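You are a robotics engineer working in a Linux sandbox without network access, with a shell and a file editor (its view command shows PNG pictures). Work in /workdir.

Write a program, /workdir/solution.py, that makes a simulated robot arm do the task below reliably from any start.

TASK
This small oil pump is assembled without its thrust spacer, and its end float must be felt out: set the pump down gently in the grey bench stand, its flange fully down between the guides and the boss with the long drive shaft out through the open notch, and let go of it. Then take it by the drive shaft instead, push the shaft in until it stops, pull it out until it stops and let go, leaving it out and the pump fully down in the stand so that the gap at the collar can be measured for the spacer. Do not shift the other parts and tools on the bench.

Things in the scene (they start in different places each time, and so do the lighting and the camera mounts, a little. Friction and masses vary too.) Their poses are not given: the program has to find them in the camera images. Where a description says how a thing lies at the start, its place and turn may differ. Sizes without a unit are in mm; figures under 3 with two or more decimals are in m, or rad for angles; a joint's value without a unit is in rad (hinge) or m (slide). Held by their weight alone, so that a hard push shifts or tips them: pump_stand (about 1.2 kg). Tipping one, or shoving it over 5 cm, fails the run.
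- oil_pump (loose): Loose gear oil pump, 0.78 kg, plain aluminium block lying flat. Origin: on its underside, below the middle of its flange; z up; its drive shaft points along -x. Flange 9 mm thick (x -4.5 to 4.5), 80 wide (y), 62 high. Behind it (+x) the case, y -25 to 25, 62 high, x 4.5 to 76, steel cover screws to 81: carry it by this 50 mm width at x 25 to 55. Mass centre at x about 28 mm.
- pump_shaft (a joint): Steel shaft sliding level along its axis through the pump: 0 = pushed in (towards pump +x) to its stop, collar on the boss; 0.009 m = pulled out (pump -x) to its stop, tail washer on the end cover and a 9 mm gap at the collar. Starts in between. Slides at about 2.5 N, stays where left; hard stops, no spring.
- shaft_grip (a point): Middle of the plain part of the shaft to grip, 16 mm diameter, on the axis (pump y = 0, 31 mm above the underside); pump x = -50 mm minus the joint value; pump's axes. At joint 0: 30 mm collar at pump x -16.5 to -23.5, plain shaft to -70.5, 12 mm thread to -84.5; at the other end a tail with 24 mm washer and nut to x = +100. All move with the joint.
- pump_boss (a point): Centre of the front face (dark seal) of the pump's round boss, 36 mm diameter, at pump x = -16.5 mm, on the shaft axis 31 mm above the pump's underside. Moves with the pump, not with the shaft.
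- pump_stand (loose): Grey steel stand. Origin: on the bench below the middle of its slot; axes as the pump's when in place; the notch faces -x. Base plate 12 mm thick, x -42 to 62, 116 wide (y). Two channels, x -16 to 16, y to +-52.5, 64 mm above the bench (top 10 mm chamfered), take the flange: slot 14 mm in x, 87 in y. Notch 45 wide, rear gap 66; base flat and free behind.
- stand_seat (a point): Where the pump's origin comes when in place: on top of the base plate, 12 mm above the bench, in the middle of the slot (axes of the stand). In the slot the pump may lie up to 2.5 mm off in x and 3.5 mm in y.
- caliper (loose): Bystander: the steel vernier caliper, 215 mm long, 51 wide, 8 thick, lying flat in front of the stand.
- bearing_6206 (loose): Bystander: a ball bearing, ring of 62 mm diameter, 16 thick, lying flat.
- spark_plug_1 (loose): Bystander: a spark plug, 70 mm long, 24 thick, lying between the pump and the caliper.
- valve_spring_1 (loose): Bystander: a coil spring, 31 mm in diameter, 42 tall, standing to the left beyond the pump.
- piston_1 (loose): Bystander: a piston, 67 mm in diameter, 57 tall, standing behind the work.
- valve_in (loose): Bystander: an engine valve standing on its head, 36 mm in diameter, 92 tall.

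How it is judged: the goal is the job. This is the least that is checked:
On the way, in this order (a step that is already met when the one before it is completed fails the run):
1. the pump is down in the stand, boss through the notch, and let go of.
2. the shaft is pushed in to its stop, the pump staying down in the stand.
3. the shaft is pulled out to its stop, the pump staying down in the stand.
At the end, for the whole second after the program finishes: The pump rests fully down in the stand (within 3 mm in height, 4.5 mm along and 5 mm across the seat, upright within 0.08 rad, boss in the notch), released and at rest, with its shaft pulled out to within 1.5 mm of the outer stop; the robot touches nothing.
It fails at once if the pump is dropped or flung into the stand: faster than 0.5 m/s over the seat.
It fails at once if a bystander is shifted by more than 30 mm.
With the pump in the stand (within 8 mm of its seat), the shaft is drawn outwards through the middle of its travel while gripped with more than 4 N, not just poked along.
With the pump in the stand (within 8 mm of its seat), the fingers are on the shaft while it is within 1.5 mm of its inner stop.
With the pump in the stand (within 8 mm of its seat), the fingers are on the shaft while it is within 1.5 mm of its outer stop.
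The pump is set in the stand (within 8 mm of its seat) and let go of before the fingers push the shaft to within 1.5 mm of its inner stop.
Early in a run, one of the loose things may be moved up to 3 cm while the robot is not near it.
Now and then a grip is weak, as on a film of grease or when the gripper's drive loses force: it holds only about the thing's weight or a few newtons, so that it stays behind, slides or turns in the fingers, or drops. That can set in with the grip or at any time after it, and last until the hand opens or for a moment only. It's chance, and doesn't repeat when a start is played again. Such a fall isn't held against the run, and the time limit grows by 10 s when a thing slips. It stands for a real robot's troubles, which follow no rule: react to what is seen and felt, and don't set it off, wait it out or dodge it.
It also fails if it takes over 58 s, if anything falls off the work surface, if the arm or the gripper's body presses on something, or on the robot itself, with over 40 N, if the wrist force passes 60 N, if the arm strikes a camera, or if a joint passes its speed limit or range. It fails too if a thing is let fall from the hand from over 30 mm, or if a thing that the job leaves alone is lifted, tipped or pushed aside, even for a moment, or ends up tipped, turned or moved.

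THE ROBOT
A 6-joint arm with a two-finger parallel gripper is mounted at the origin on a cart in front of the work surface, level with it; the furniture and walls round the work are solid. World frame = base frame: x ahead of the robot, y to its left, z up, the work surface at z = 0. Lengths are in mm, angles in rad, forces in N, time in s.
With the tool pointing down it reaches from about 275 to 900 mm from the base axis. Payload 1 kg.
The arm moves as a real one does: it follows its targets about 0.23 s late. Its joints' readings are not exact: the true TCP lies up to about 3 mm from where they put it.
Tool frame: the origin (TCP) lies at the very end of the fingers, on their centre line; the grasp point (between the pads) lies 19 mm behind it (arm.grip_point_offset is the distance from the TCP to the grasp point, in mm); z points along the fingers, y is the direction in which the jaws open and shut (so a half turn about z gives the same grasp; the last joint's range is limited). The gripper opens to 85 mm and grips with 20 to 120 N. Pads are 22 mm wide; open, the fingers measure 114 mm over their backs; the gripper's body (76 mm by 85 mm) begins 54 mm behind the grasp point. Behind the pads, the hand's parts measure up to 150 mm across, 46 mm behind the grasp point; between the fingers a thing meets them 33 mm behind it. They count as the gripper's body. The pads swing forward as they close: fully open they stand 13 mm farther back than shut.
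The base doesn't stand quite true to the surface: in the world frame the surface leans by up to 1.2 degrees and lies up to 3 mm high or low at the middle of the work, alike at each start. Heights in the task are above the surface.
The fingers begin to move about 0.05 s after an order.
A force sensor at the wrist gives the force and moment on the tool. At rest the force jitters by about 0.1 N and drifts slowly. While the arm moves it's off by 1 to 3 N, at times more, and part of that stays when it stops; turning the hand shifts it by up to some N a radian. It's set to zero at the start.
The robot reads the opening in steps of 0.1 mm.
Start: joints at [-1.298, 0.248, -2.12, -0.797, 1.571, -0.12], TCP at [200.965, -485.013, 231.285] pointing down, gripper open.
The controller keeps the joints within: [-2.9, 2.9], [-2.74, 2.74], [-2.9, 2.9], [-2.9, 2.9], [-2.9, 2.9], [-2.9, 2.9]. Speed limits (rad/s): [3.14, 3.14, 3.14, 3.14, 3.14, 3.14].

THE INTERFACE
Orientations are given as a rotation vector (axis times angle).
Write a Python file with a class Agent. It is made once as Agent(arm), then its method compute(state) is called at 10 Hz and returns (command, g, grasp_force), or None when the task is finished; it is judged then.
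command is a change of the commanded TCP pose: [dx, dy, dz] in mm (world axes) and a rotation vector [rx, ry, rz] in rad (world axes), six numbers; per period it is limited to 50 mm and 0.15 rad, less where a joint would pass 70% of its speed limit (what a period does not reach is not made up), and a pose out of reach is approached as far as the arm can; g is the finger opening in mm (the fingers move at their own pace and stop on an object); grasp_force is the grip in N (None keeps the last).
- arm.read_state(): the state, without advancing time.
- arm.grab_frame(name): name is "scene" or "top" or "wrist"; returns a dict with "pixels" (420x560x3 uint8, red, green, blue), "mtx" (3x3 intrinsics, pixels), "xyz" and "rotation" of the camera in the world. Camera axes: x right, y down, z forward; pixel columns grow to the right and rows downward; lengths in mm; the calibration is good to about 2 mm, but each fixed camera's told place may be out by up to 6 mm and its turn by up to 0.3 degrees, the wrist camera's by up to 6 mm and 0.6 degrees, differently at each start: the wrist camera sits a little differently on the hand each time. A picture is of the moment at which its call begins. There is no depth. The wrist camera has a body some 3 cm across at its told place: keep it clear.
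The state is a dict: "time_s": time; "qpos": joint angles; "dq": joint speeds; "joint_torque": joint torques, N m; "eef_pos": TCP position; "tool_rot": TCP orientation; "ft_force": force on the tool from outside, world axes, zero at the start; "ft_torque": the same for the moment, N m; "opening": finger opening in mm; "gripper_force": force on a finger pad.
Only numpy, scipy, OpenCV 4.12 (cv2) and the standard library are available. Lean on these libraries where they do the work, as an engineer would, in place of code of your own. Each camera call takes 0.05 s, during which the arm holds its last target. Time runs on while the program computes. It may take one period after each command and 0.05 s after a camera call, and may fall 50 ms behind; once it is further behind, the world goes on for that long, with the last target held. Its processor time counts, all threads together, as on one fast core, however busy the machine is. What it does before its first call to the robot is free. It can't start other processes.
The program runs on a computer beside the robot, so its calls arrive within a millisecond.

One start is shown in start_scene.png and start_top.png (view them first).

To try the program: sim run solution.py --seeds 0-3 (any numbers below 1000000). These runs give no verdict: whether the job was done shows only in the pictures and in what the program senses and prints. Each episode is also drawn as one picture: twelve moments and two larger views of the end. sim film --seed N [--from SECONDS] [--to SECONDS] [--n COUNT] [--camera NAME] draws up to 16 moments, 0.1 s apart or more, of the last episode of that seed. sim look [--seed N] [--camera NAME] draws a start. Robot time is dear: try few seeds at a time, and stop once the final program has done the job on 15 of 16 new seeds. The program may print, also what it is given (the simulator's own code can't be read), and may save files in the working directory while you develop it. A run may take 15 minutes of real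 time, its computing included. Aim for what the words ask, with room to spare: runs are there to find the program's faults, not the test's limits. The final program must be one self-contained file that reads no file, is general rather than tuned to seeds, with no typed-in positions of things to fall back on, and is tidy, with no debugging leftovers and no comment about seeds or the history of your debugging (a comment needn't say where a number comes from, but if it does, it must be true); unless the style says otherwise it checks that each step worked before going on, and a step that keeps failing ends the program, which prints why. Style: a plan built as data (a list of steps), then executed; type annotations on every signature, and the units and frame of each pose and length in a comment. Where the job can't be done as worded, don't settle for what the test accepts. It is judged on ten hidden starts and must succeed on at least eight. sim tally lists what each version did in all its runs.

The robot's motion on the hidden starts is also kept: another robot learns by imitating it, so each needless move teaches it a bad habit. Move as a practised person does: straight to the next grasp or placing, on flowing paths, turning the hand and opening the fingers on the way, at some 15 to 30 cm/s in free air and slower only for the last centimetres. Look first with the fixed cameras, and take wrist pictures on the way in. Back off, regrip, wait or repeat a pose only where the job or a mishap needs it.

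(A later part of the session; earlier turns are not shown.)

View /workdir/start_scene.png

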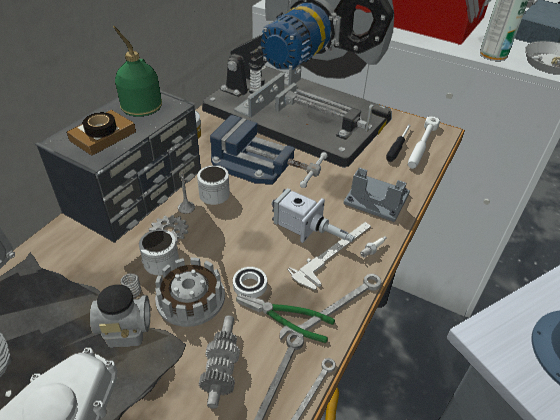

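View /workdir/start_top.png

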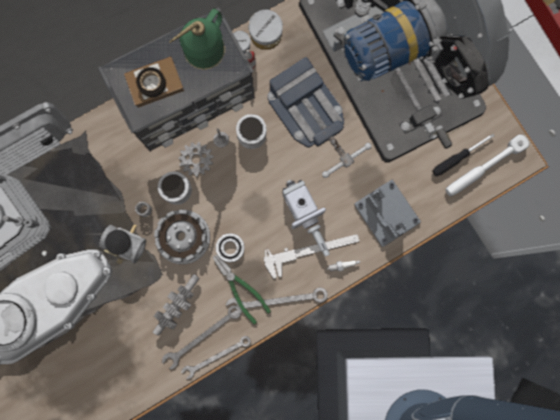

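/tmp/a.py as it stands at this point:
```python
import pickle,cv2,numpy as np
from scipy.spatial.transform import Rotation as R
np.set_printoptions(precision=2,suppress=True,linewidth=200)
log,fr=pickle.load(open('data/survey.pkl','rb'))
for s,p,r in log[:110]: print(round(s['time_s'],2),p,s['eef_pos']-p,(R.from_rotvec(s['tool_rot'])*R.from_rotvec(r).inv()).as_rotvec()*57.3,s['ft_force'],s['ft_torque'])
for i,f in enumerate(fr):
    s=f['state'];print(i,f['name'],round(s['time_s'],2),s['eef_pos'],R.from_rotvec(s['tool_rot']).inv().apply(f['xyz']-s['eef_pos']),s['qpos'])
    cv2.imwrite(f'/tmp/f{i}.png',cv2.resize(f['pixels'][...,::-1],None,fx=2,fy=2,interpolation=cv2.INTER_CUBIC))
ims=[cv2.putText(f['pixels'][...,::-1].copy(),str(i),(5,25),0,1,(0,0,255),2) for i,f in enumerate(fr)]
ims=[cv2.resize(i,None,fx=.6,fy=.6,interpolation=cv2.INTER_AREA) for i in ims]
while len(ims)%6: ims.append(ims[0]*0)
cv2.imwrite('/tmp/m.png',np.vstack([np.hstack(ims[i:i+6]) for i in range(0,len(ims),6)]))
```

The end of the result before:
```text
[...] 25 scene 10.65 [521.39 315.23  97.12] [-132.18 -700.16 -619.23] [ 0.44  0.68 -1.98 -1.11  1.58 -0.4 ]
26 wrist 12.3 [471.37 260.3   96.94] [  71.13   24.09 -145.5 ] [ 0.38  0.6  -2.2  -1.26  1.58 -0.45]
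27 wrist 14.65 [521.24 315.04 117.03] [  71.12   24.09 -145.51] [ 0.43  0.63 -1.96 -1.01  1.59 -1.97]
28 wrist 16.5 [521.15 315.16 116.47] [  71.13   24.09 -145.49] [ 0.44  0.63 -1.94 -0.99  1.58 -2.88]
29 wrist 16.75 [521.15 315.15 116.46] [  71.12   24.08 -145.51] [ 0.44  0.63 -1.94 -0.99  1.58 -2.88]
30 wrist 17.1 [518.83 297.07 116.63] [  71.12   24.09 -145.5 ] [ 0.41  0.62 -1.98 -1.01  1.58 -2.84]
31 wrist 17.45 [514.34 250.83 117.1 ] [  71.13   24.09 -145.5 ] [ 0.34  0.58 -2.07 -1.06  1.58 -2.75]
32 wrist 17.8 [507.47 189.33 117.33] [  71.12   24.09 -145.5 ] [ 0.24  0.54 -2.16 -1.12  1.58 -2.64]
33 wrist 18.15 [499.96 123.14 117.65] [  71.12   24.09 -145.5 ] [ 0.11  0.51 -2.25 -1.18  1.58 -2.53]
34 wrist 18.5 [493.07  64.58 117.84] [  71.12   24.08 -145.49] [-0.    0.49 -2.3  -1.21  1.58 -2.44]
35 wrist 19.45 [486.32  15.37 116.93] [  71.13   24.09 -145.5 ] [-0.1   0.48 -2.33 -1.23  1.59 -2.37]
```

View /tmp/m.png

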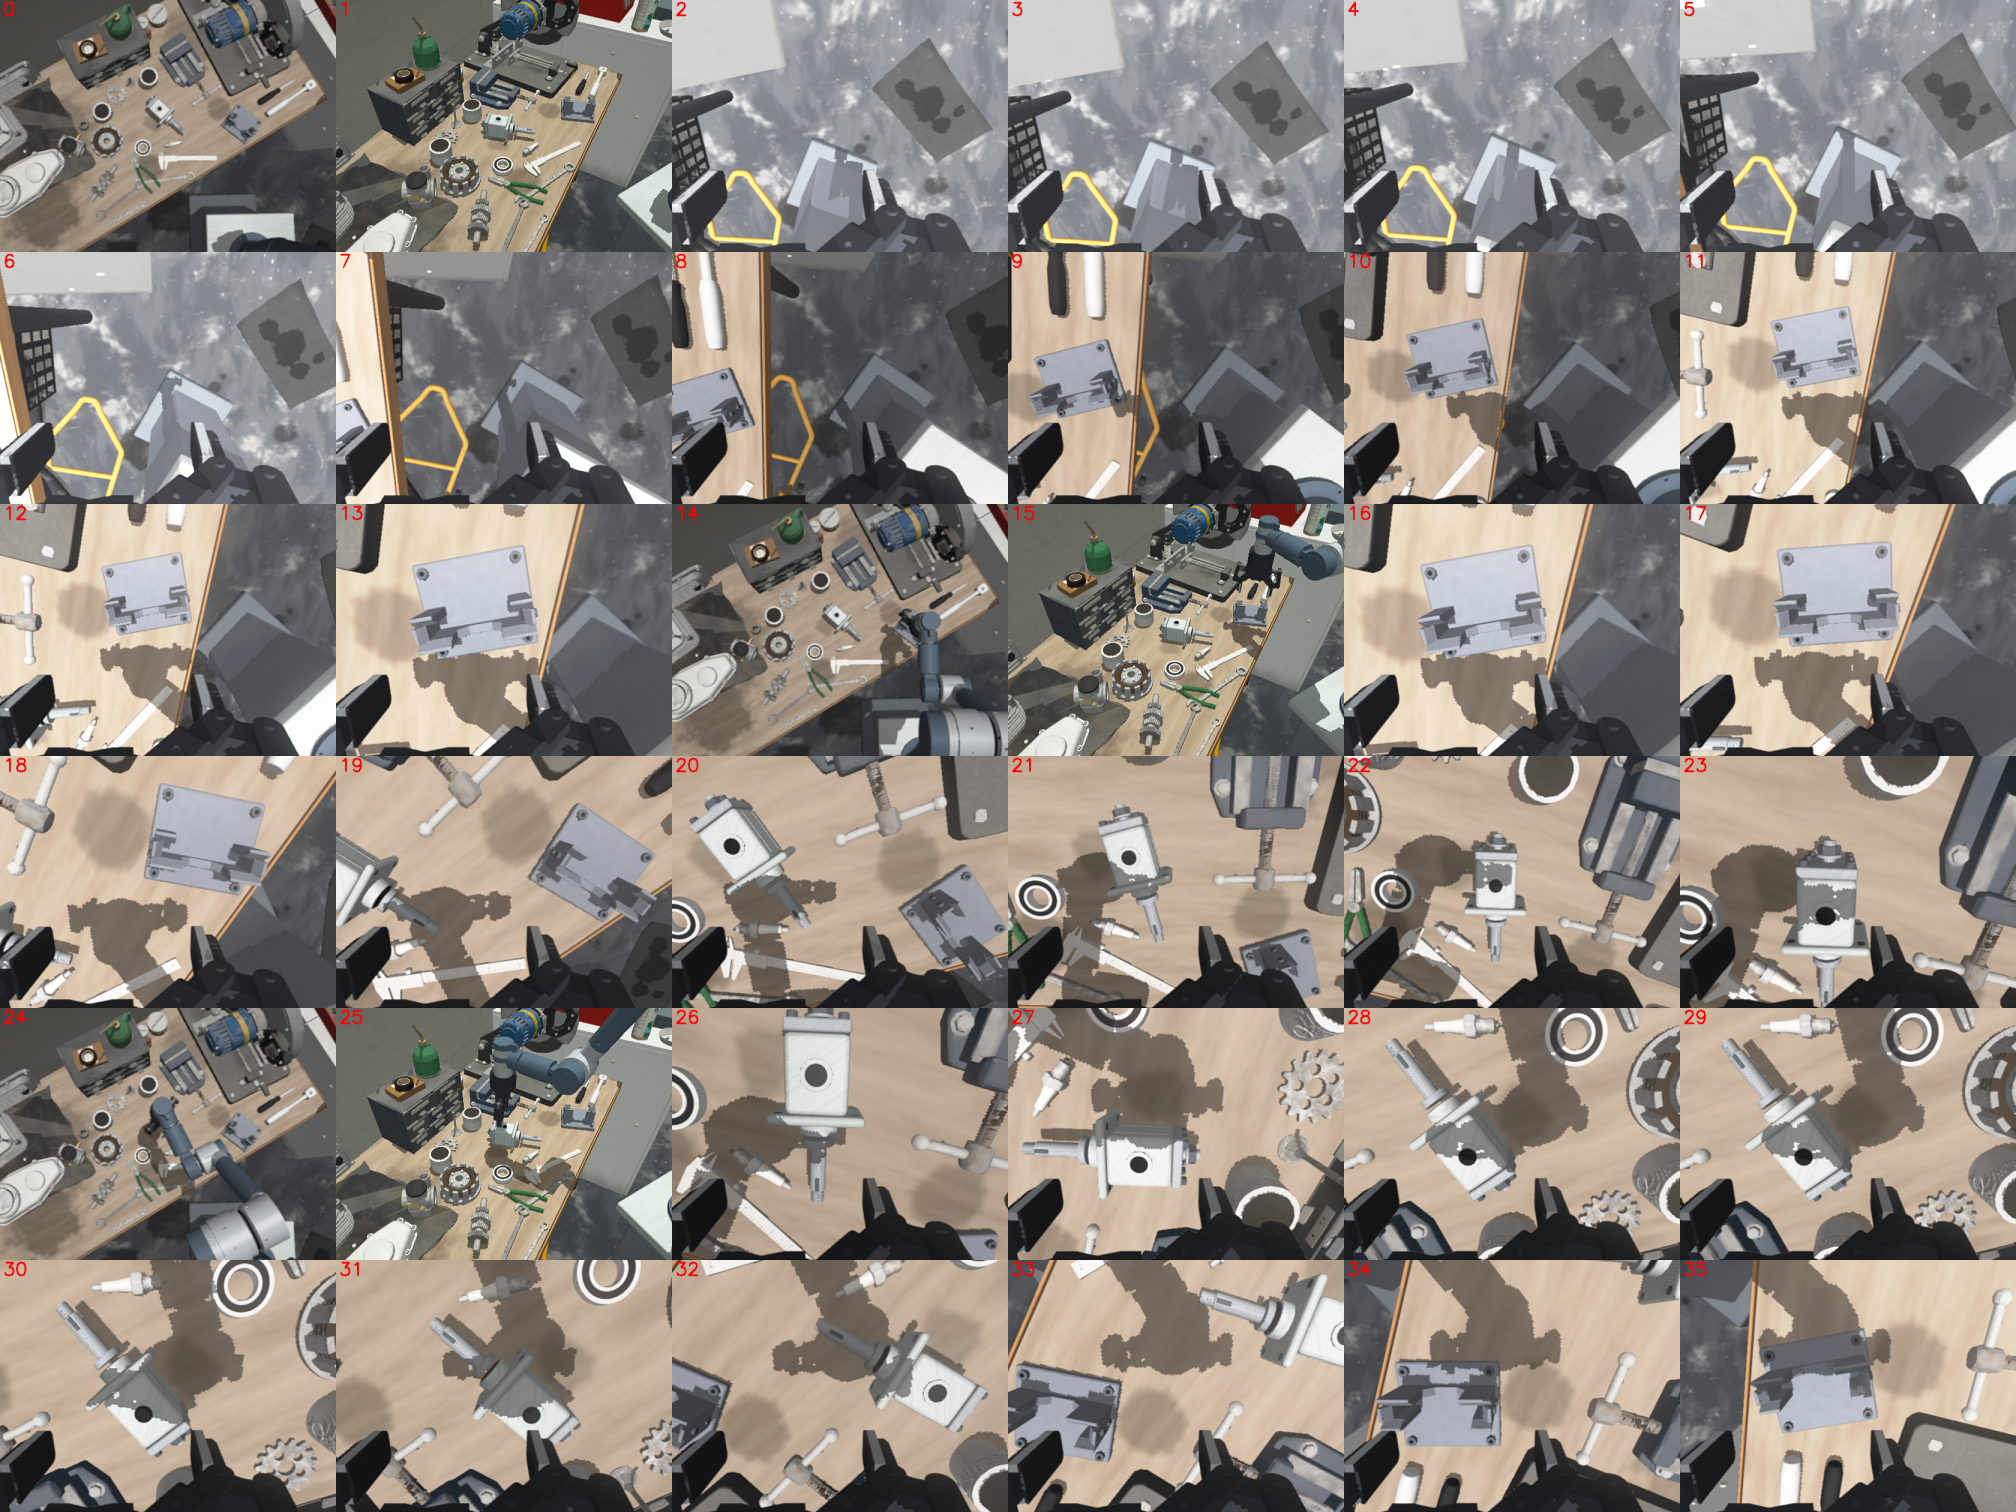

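```bash
cd /workdir; cat > /tmp/a.py <<'E'
import pickle,cv2,numpy as np
log,fr=pickle.load(open('data/survey.pkl','rb'))
def c(i,x,y,w=240): return cv2.resize(fr[i]['pixels'][y:y+w,x:x+w,::-1],(900,900),interpolation=cv2.INTER_CUBIC)
cv2.imwrite('/tmp/a.png',np.vstack([np.hstack([c(13,110,50),c(35,110,80)]),np.hstack([c(18,230,20),c(34,10,130)])]))
cv2.imwrite('/tmp/b.png',np.vstack([np.hstack([c(23,100,110,310),c(26,70,0,330)]),np.hstack([c(27,15,90,320),c(28,50,40,300)])]))
E
python /tmp/a.py
```

View /tmp/a.png

View /tmp/b.png

View /workdir/pics/film_5_1.png

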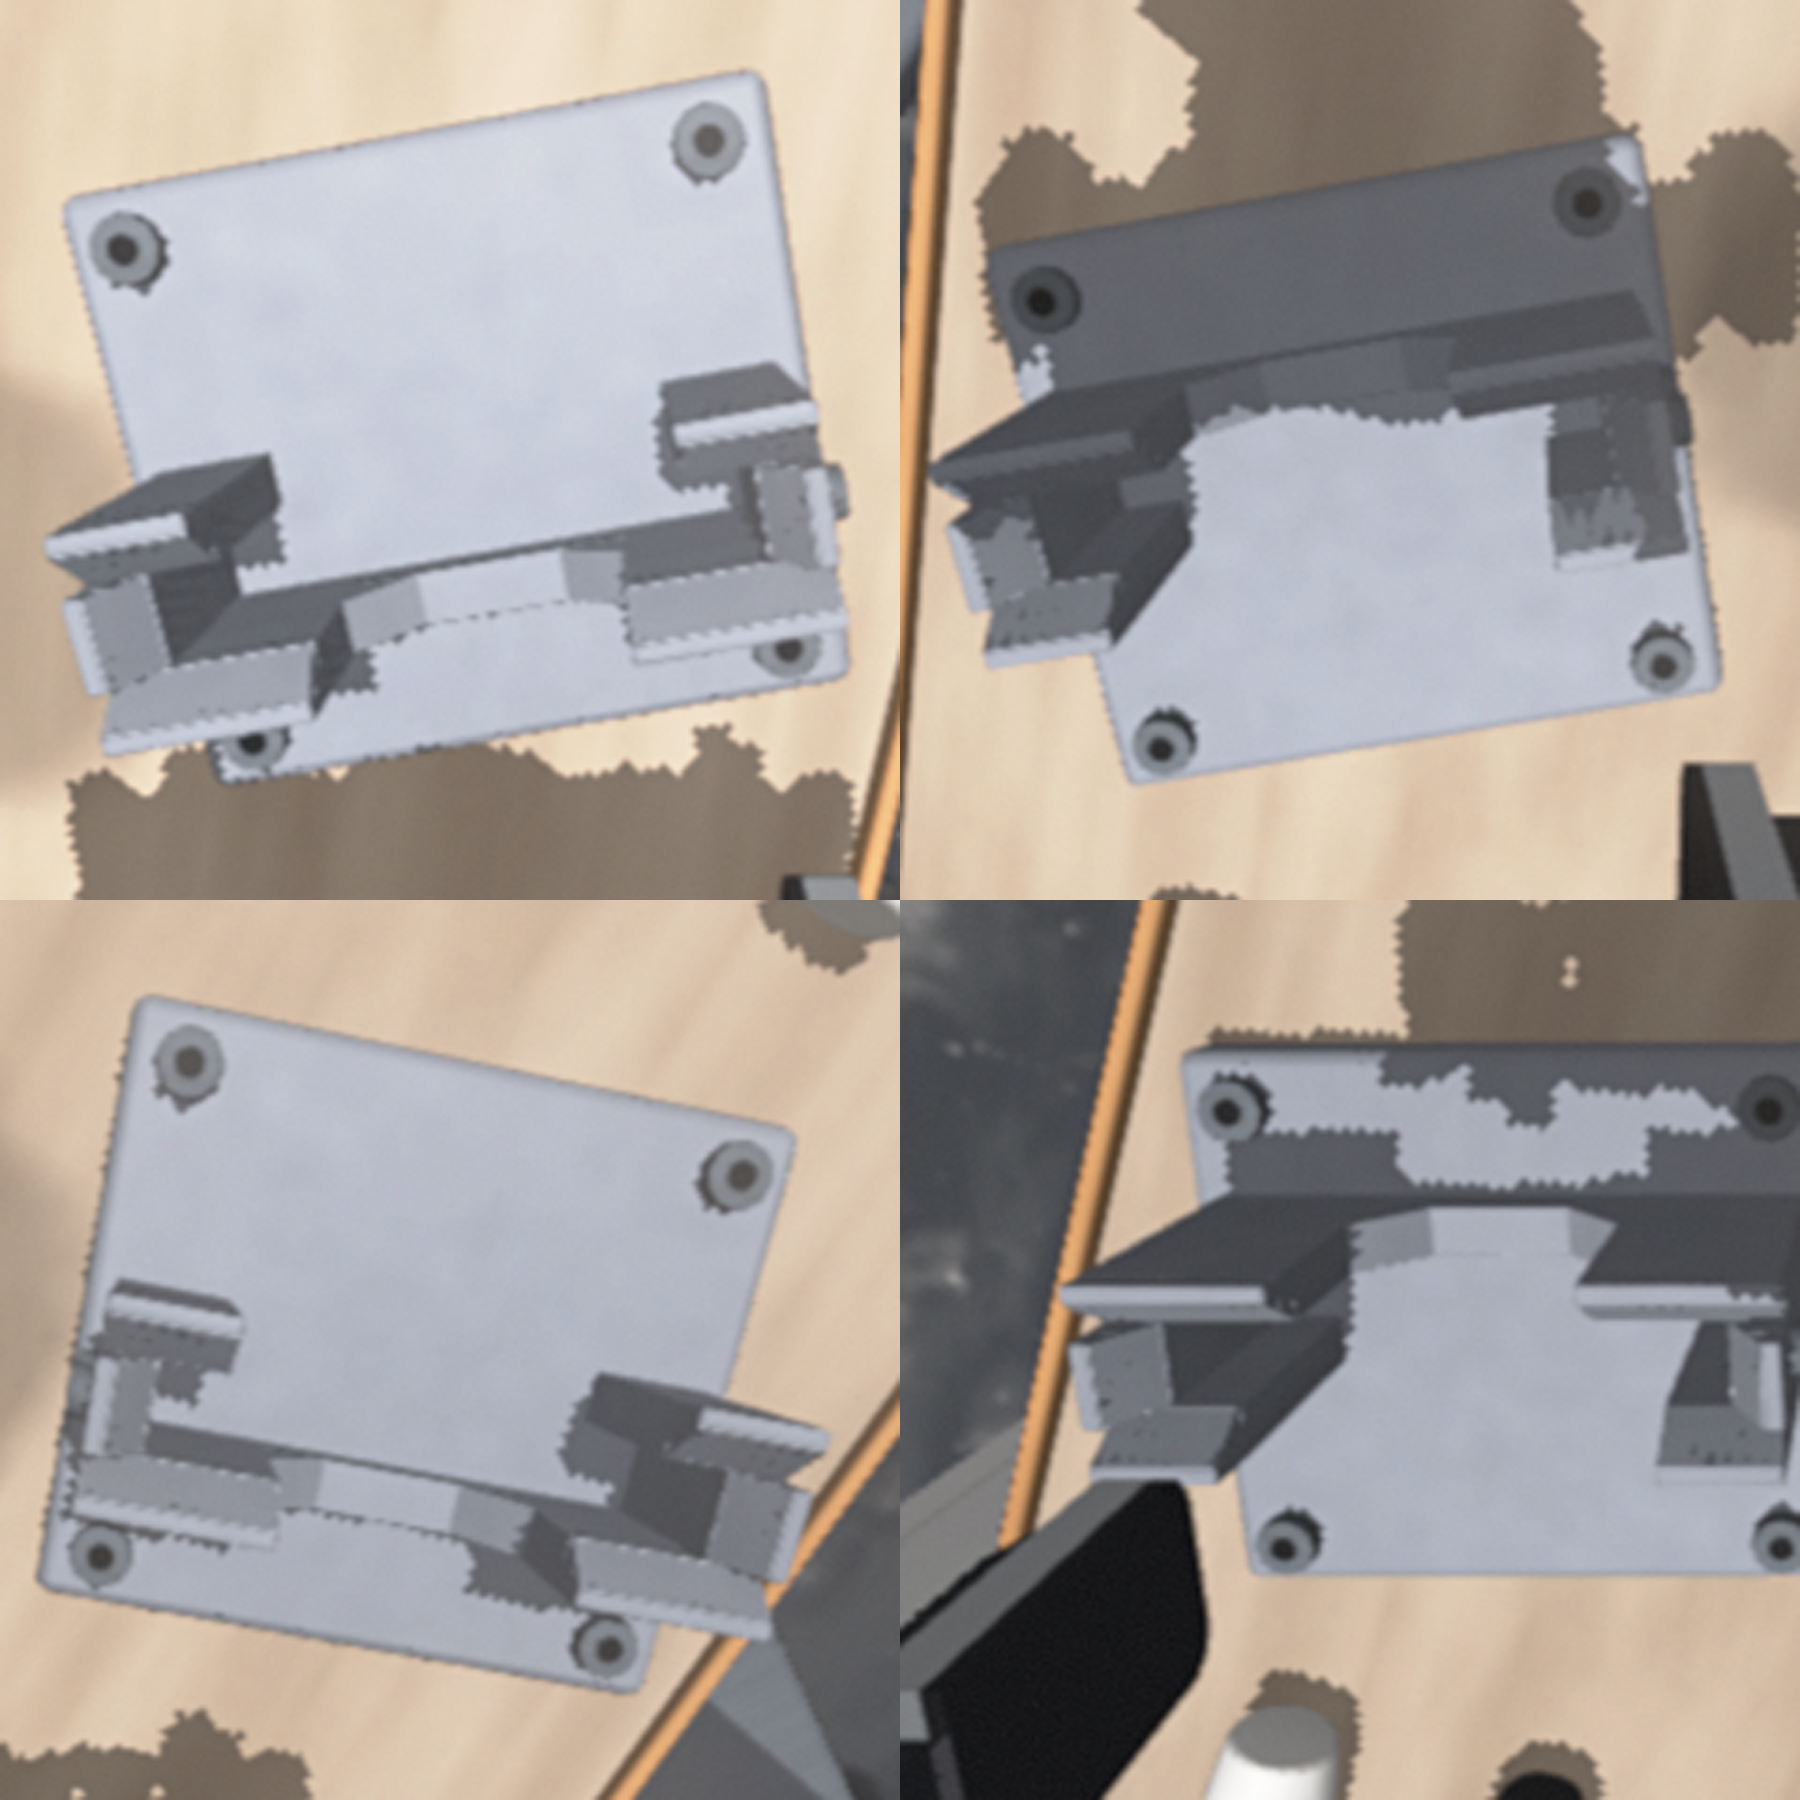

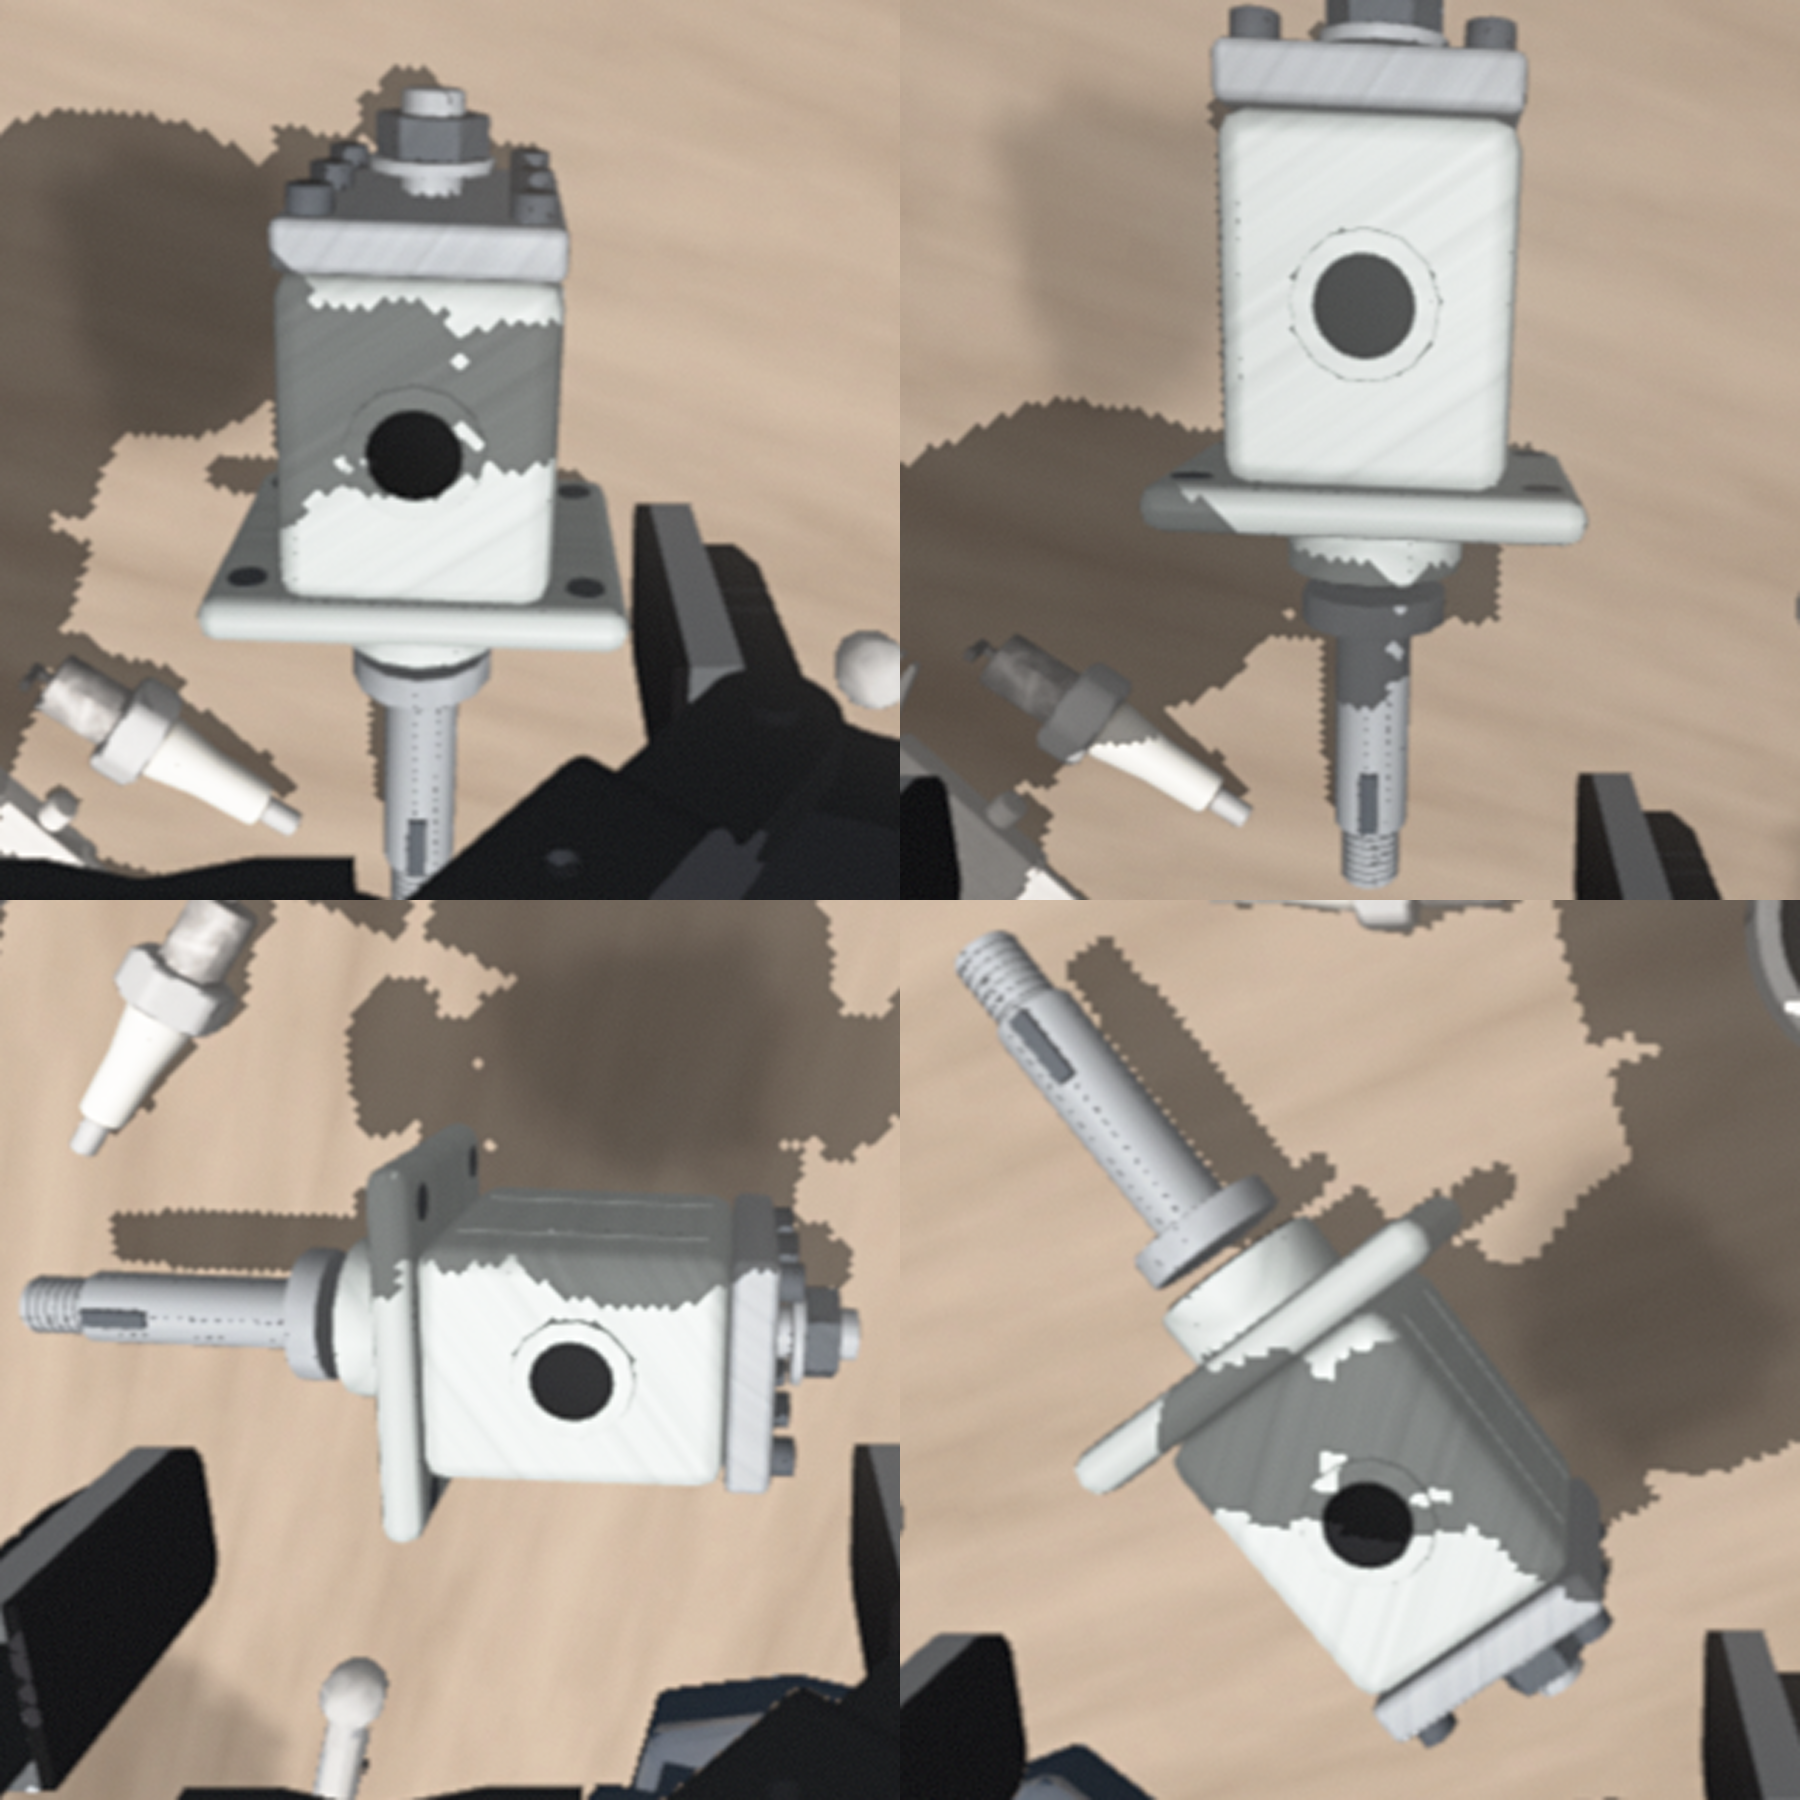

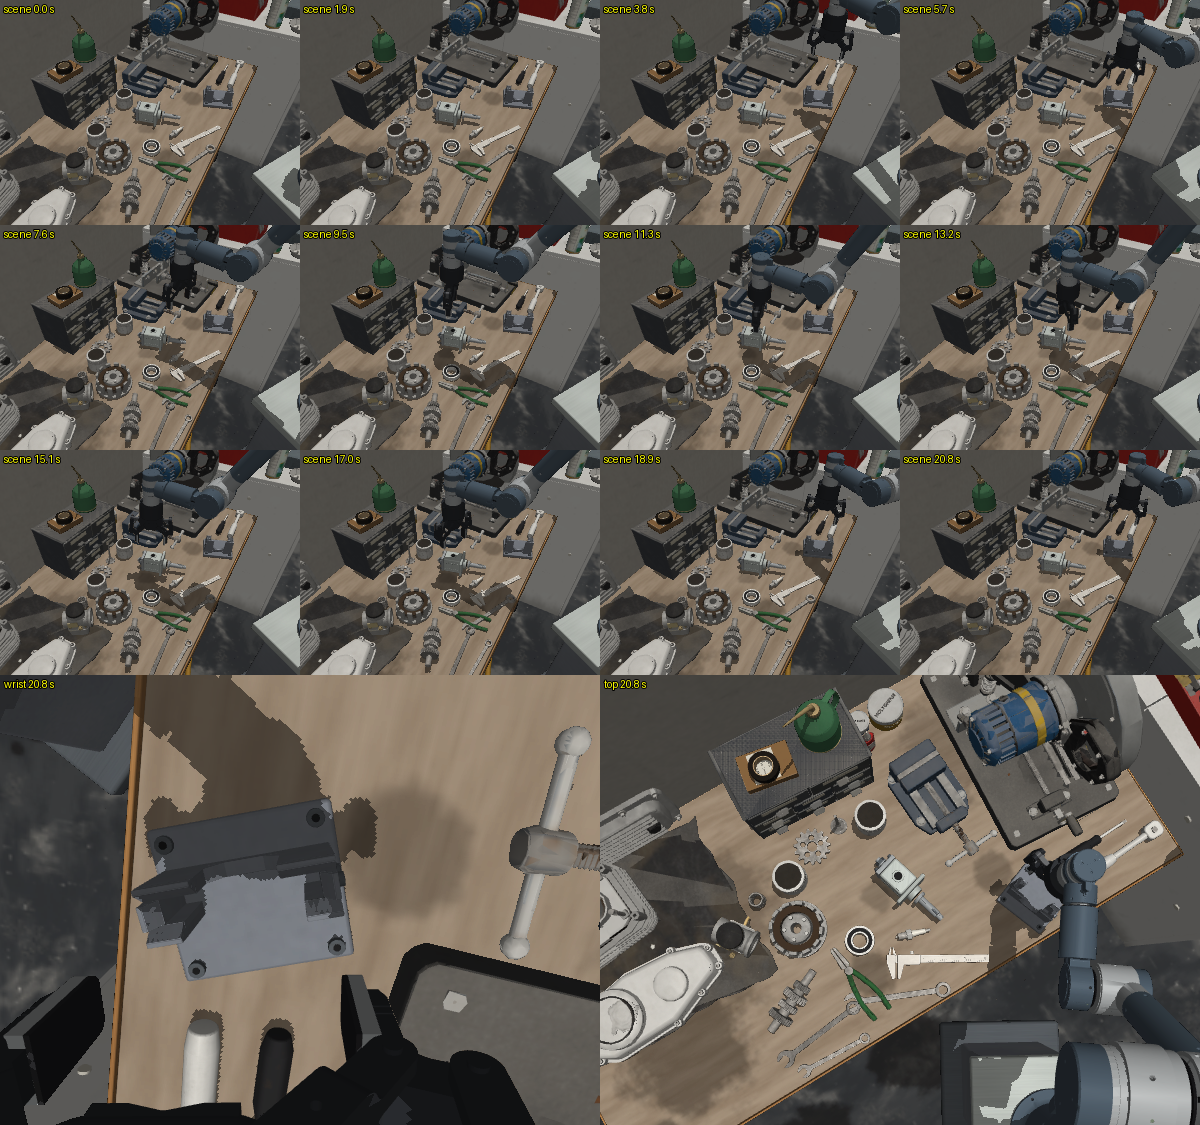

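```bash
cd /workdir; cat > /tmp/a.py <<'E'
import pickle,cv2,numpy as np,glob
log,fr=pickle.load(open('data/survey.pkl','rb'))
def ch(p):
    p=cv2.GaussianBlur(p.astype('f4'),(0,0),.8); c=(p[...,0]-p[...,2])/(p[...,0]+p[...,2]+20)
    return cv2.applyColorMap(np.clip((c+.1)/.35*255,0,255).astype('u1'),cv2.COLORMAP_TURBO)
ims=[ch(fr[i]['pixels']) for i in (0,1,10,13,22,26)]+[ch(cv2.imread(f'looks/top_{s}.png')[...,::-1]) for s in (3,8,11,13,7)]+[ch(cv2.imread(f'looks/scene_3.png')[...,::-1])]
cv2.imwrite('/tmp/a.png',np.vstack([np.hstack(ims[i:i+3]) for i in (0,3,6,9)]))
ims=[cv2.resize(pickle.load(open(f,'rb'))['wrist']['pixels'][260:,:480,::-1],None,fx=3,fy=3,interpolation=cv2.INTER_CUBIC) for f in sorted(glob.glob('data/s_*'))]
cv2.imwrite('/tmp/b.png',np.vstack(ims))
E
python /tmp/a.py
```

View /tmp/a.png

View /tmp/b.png

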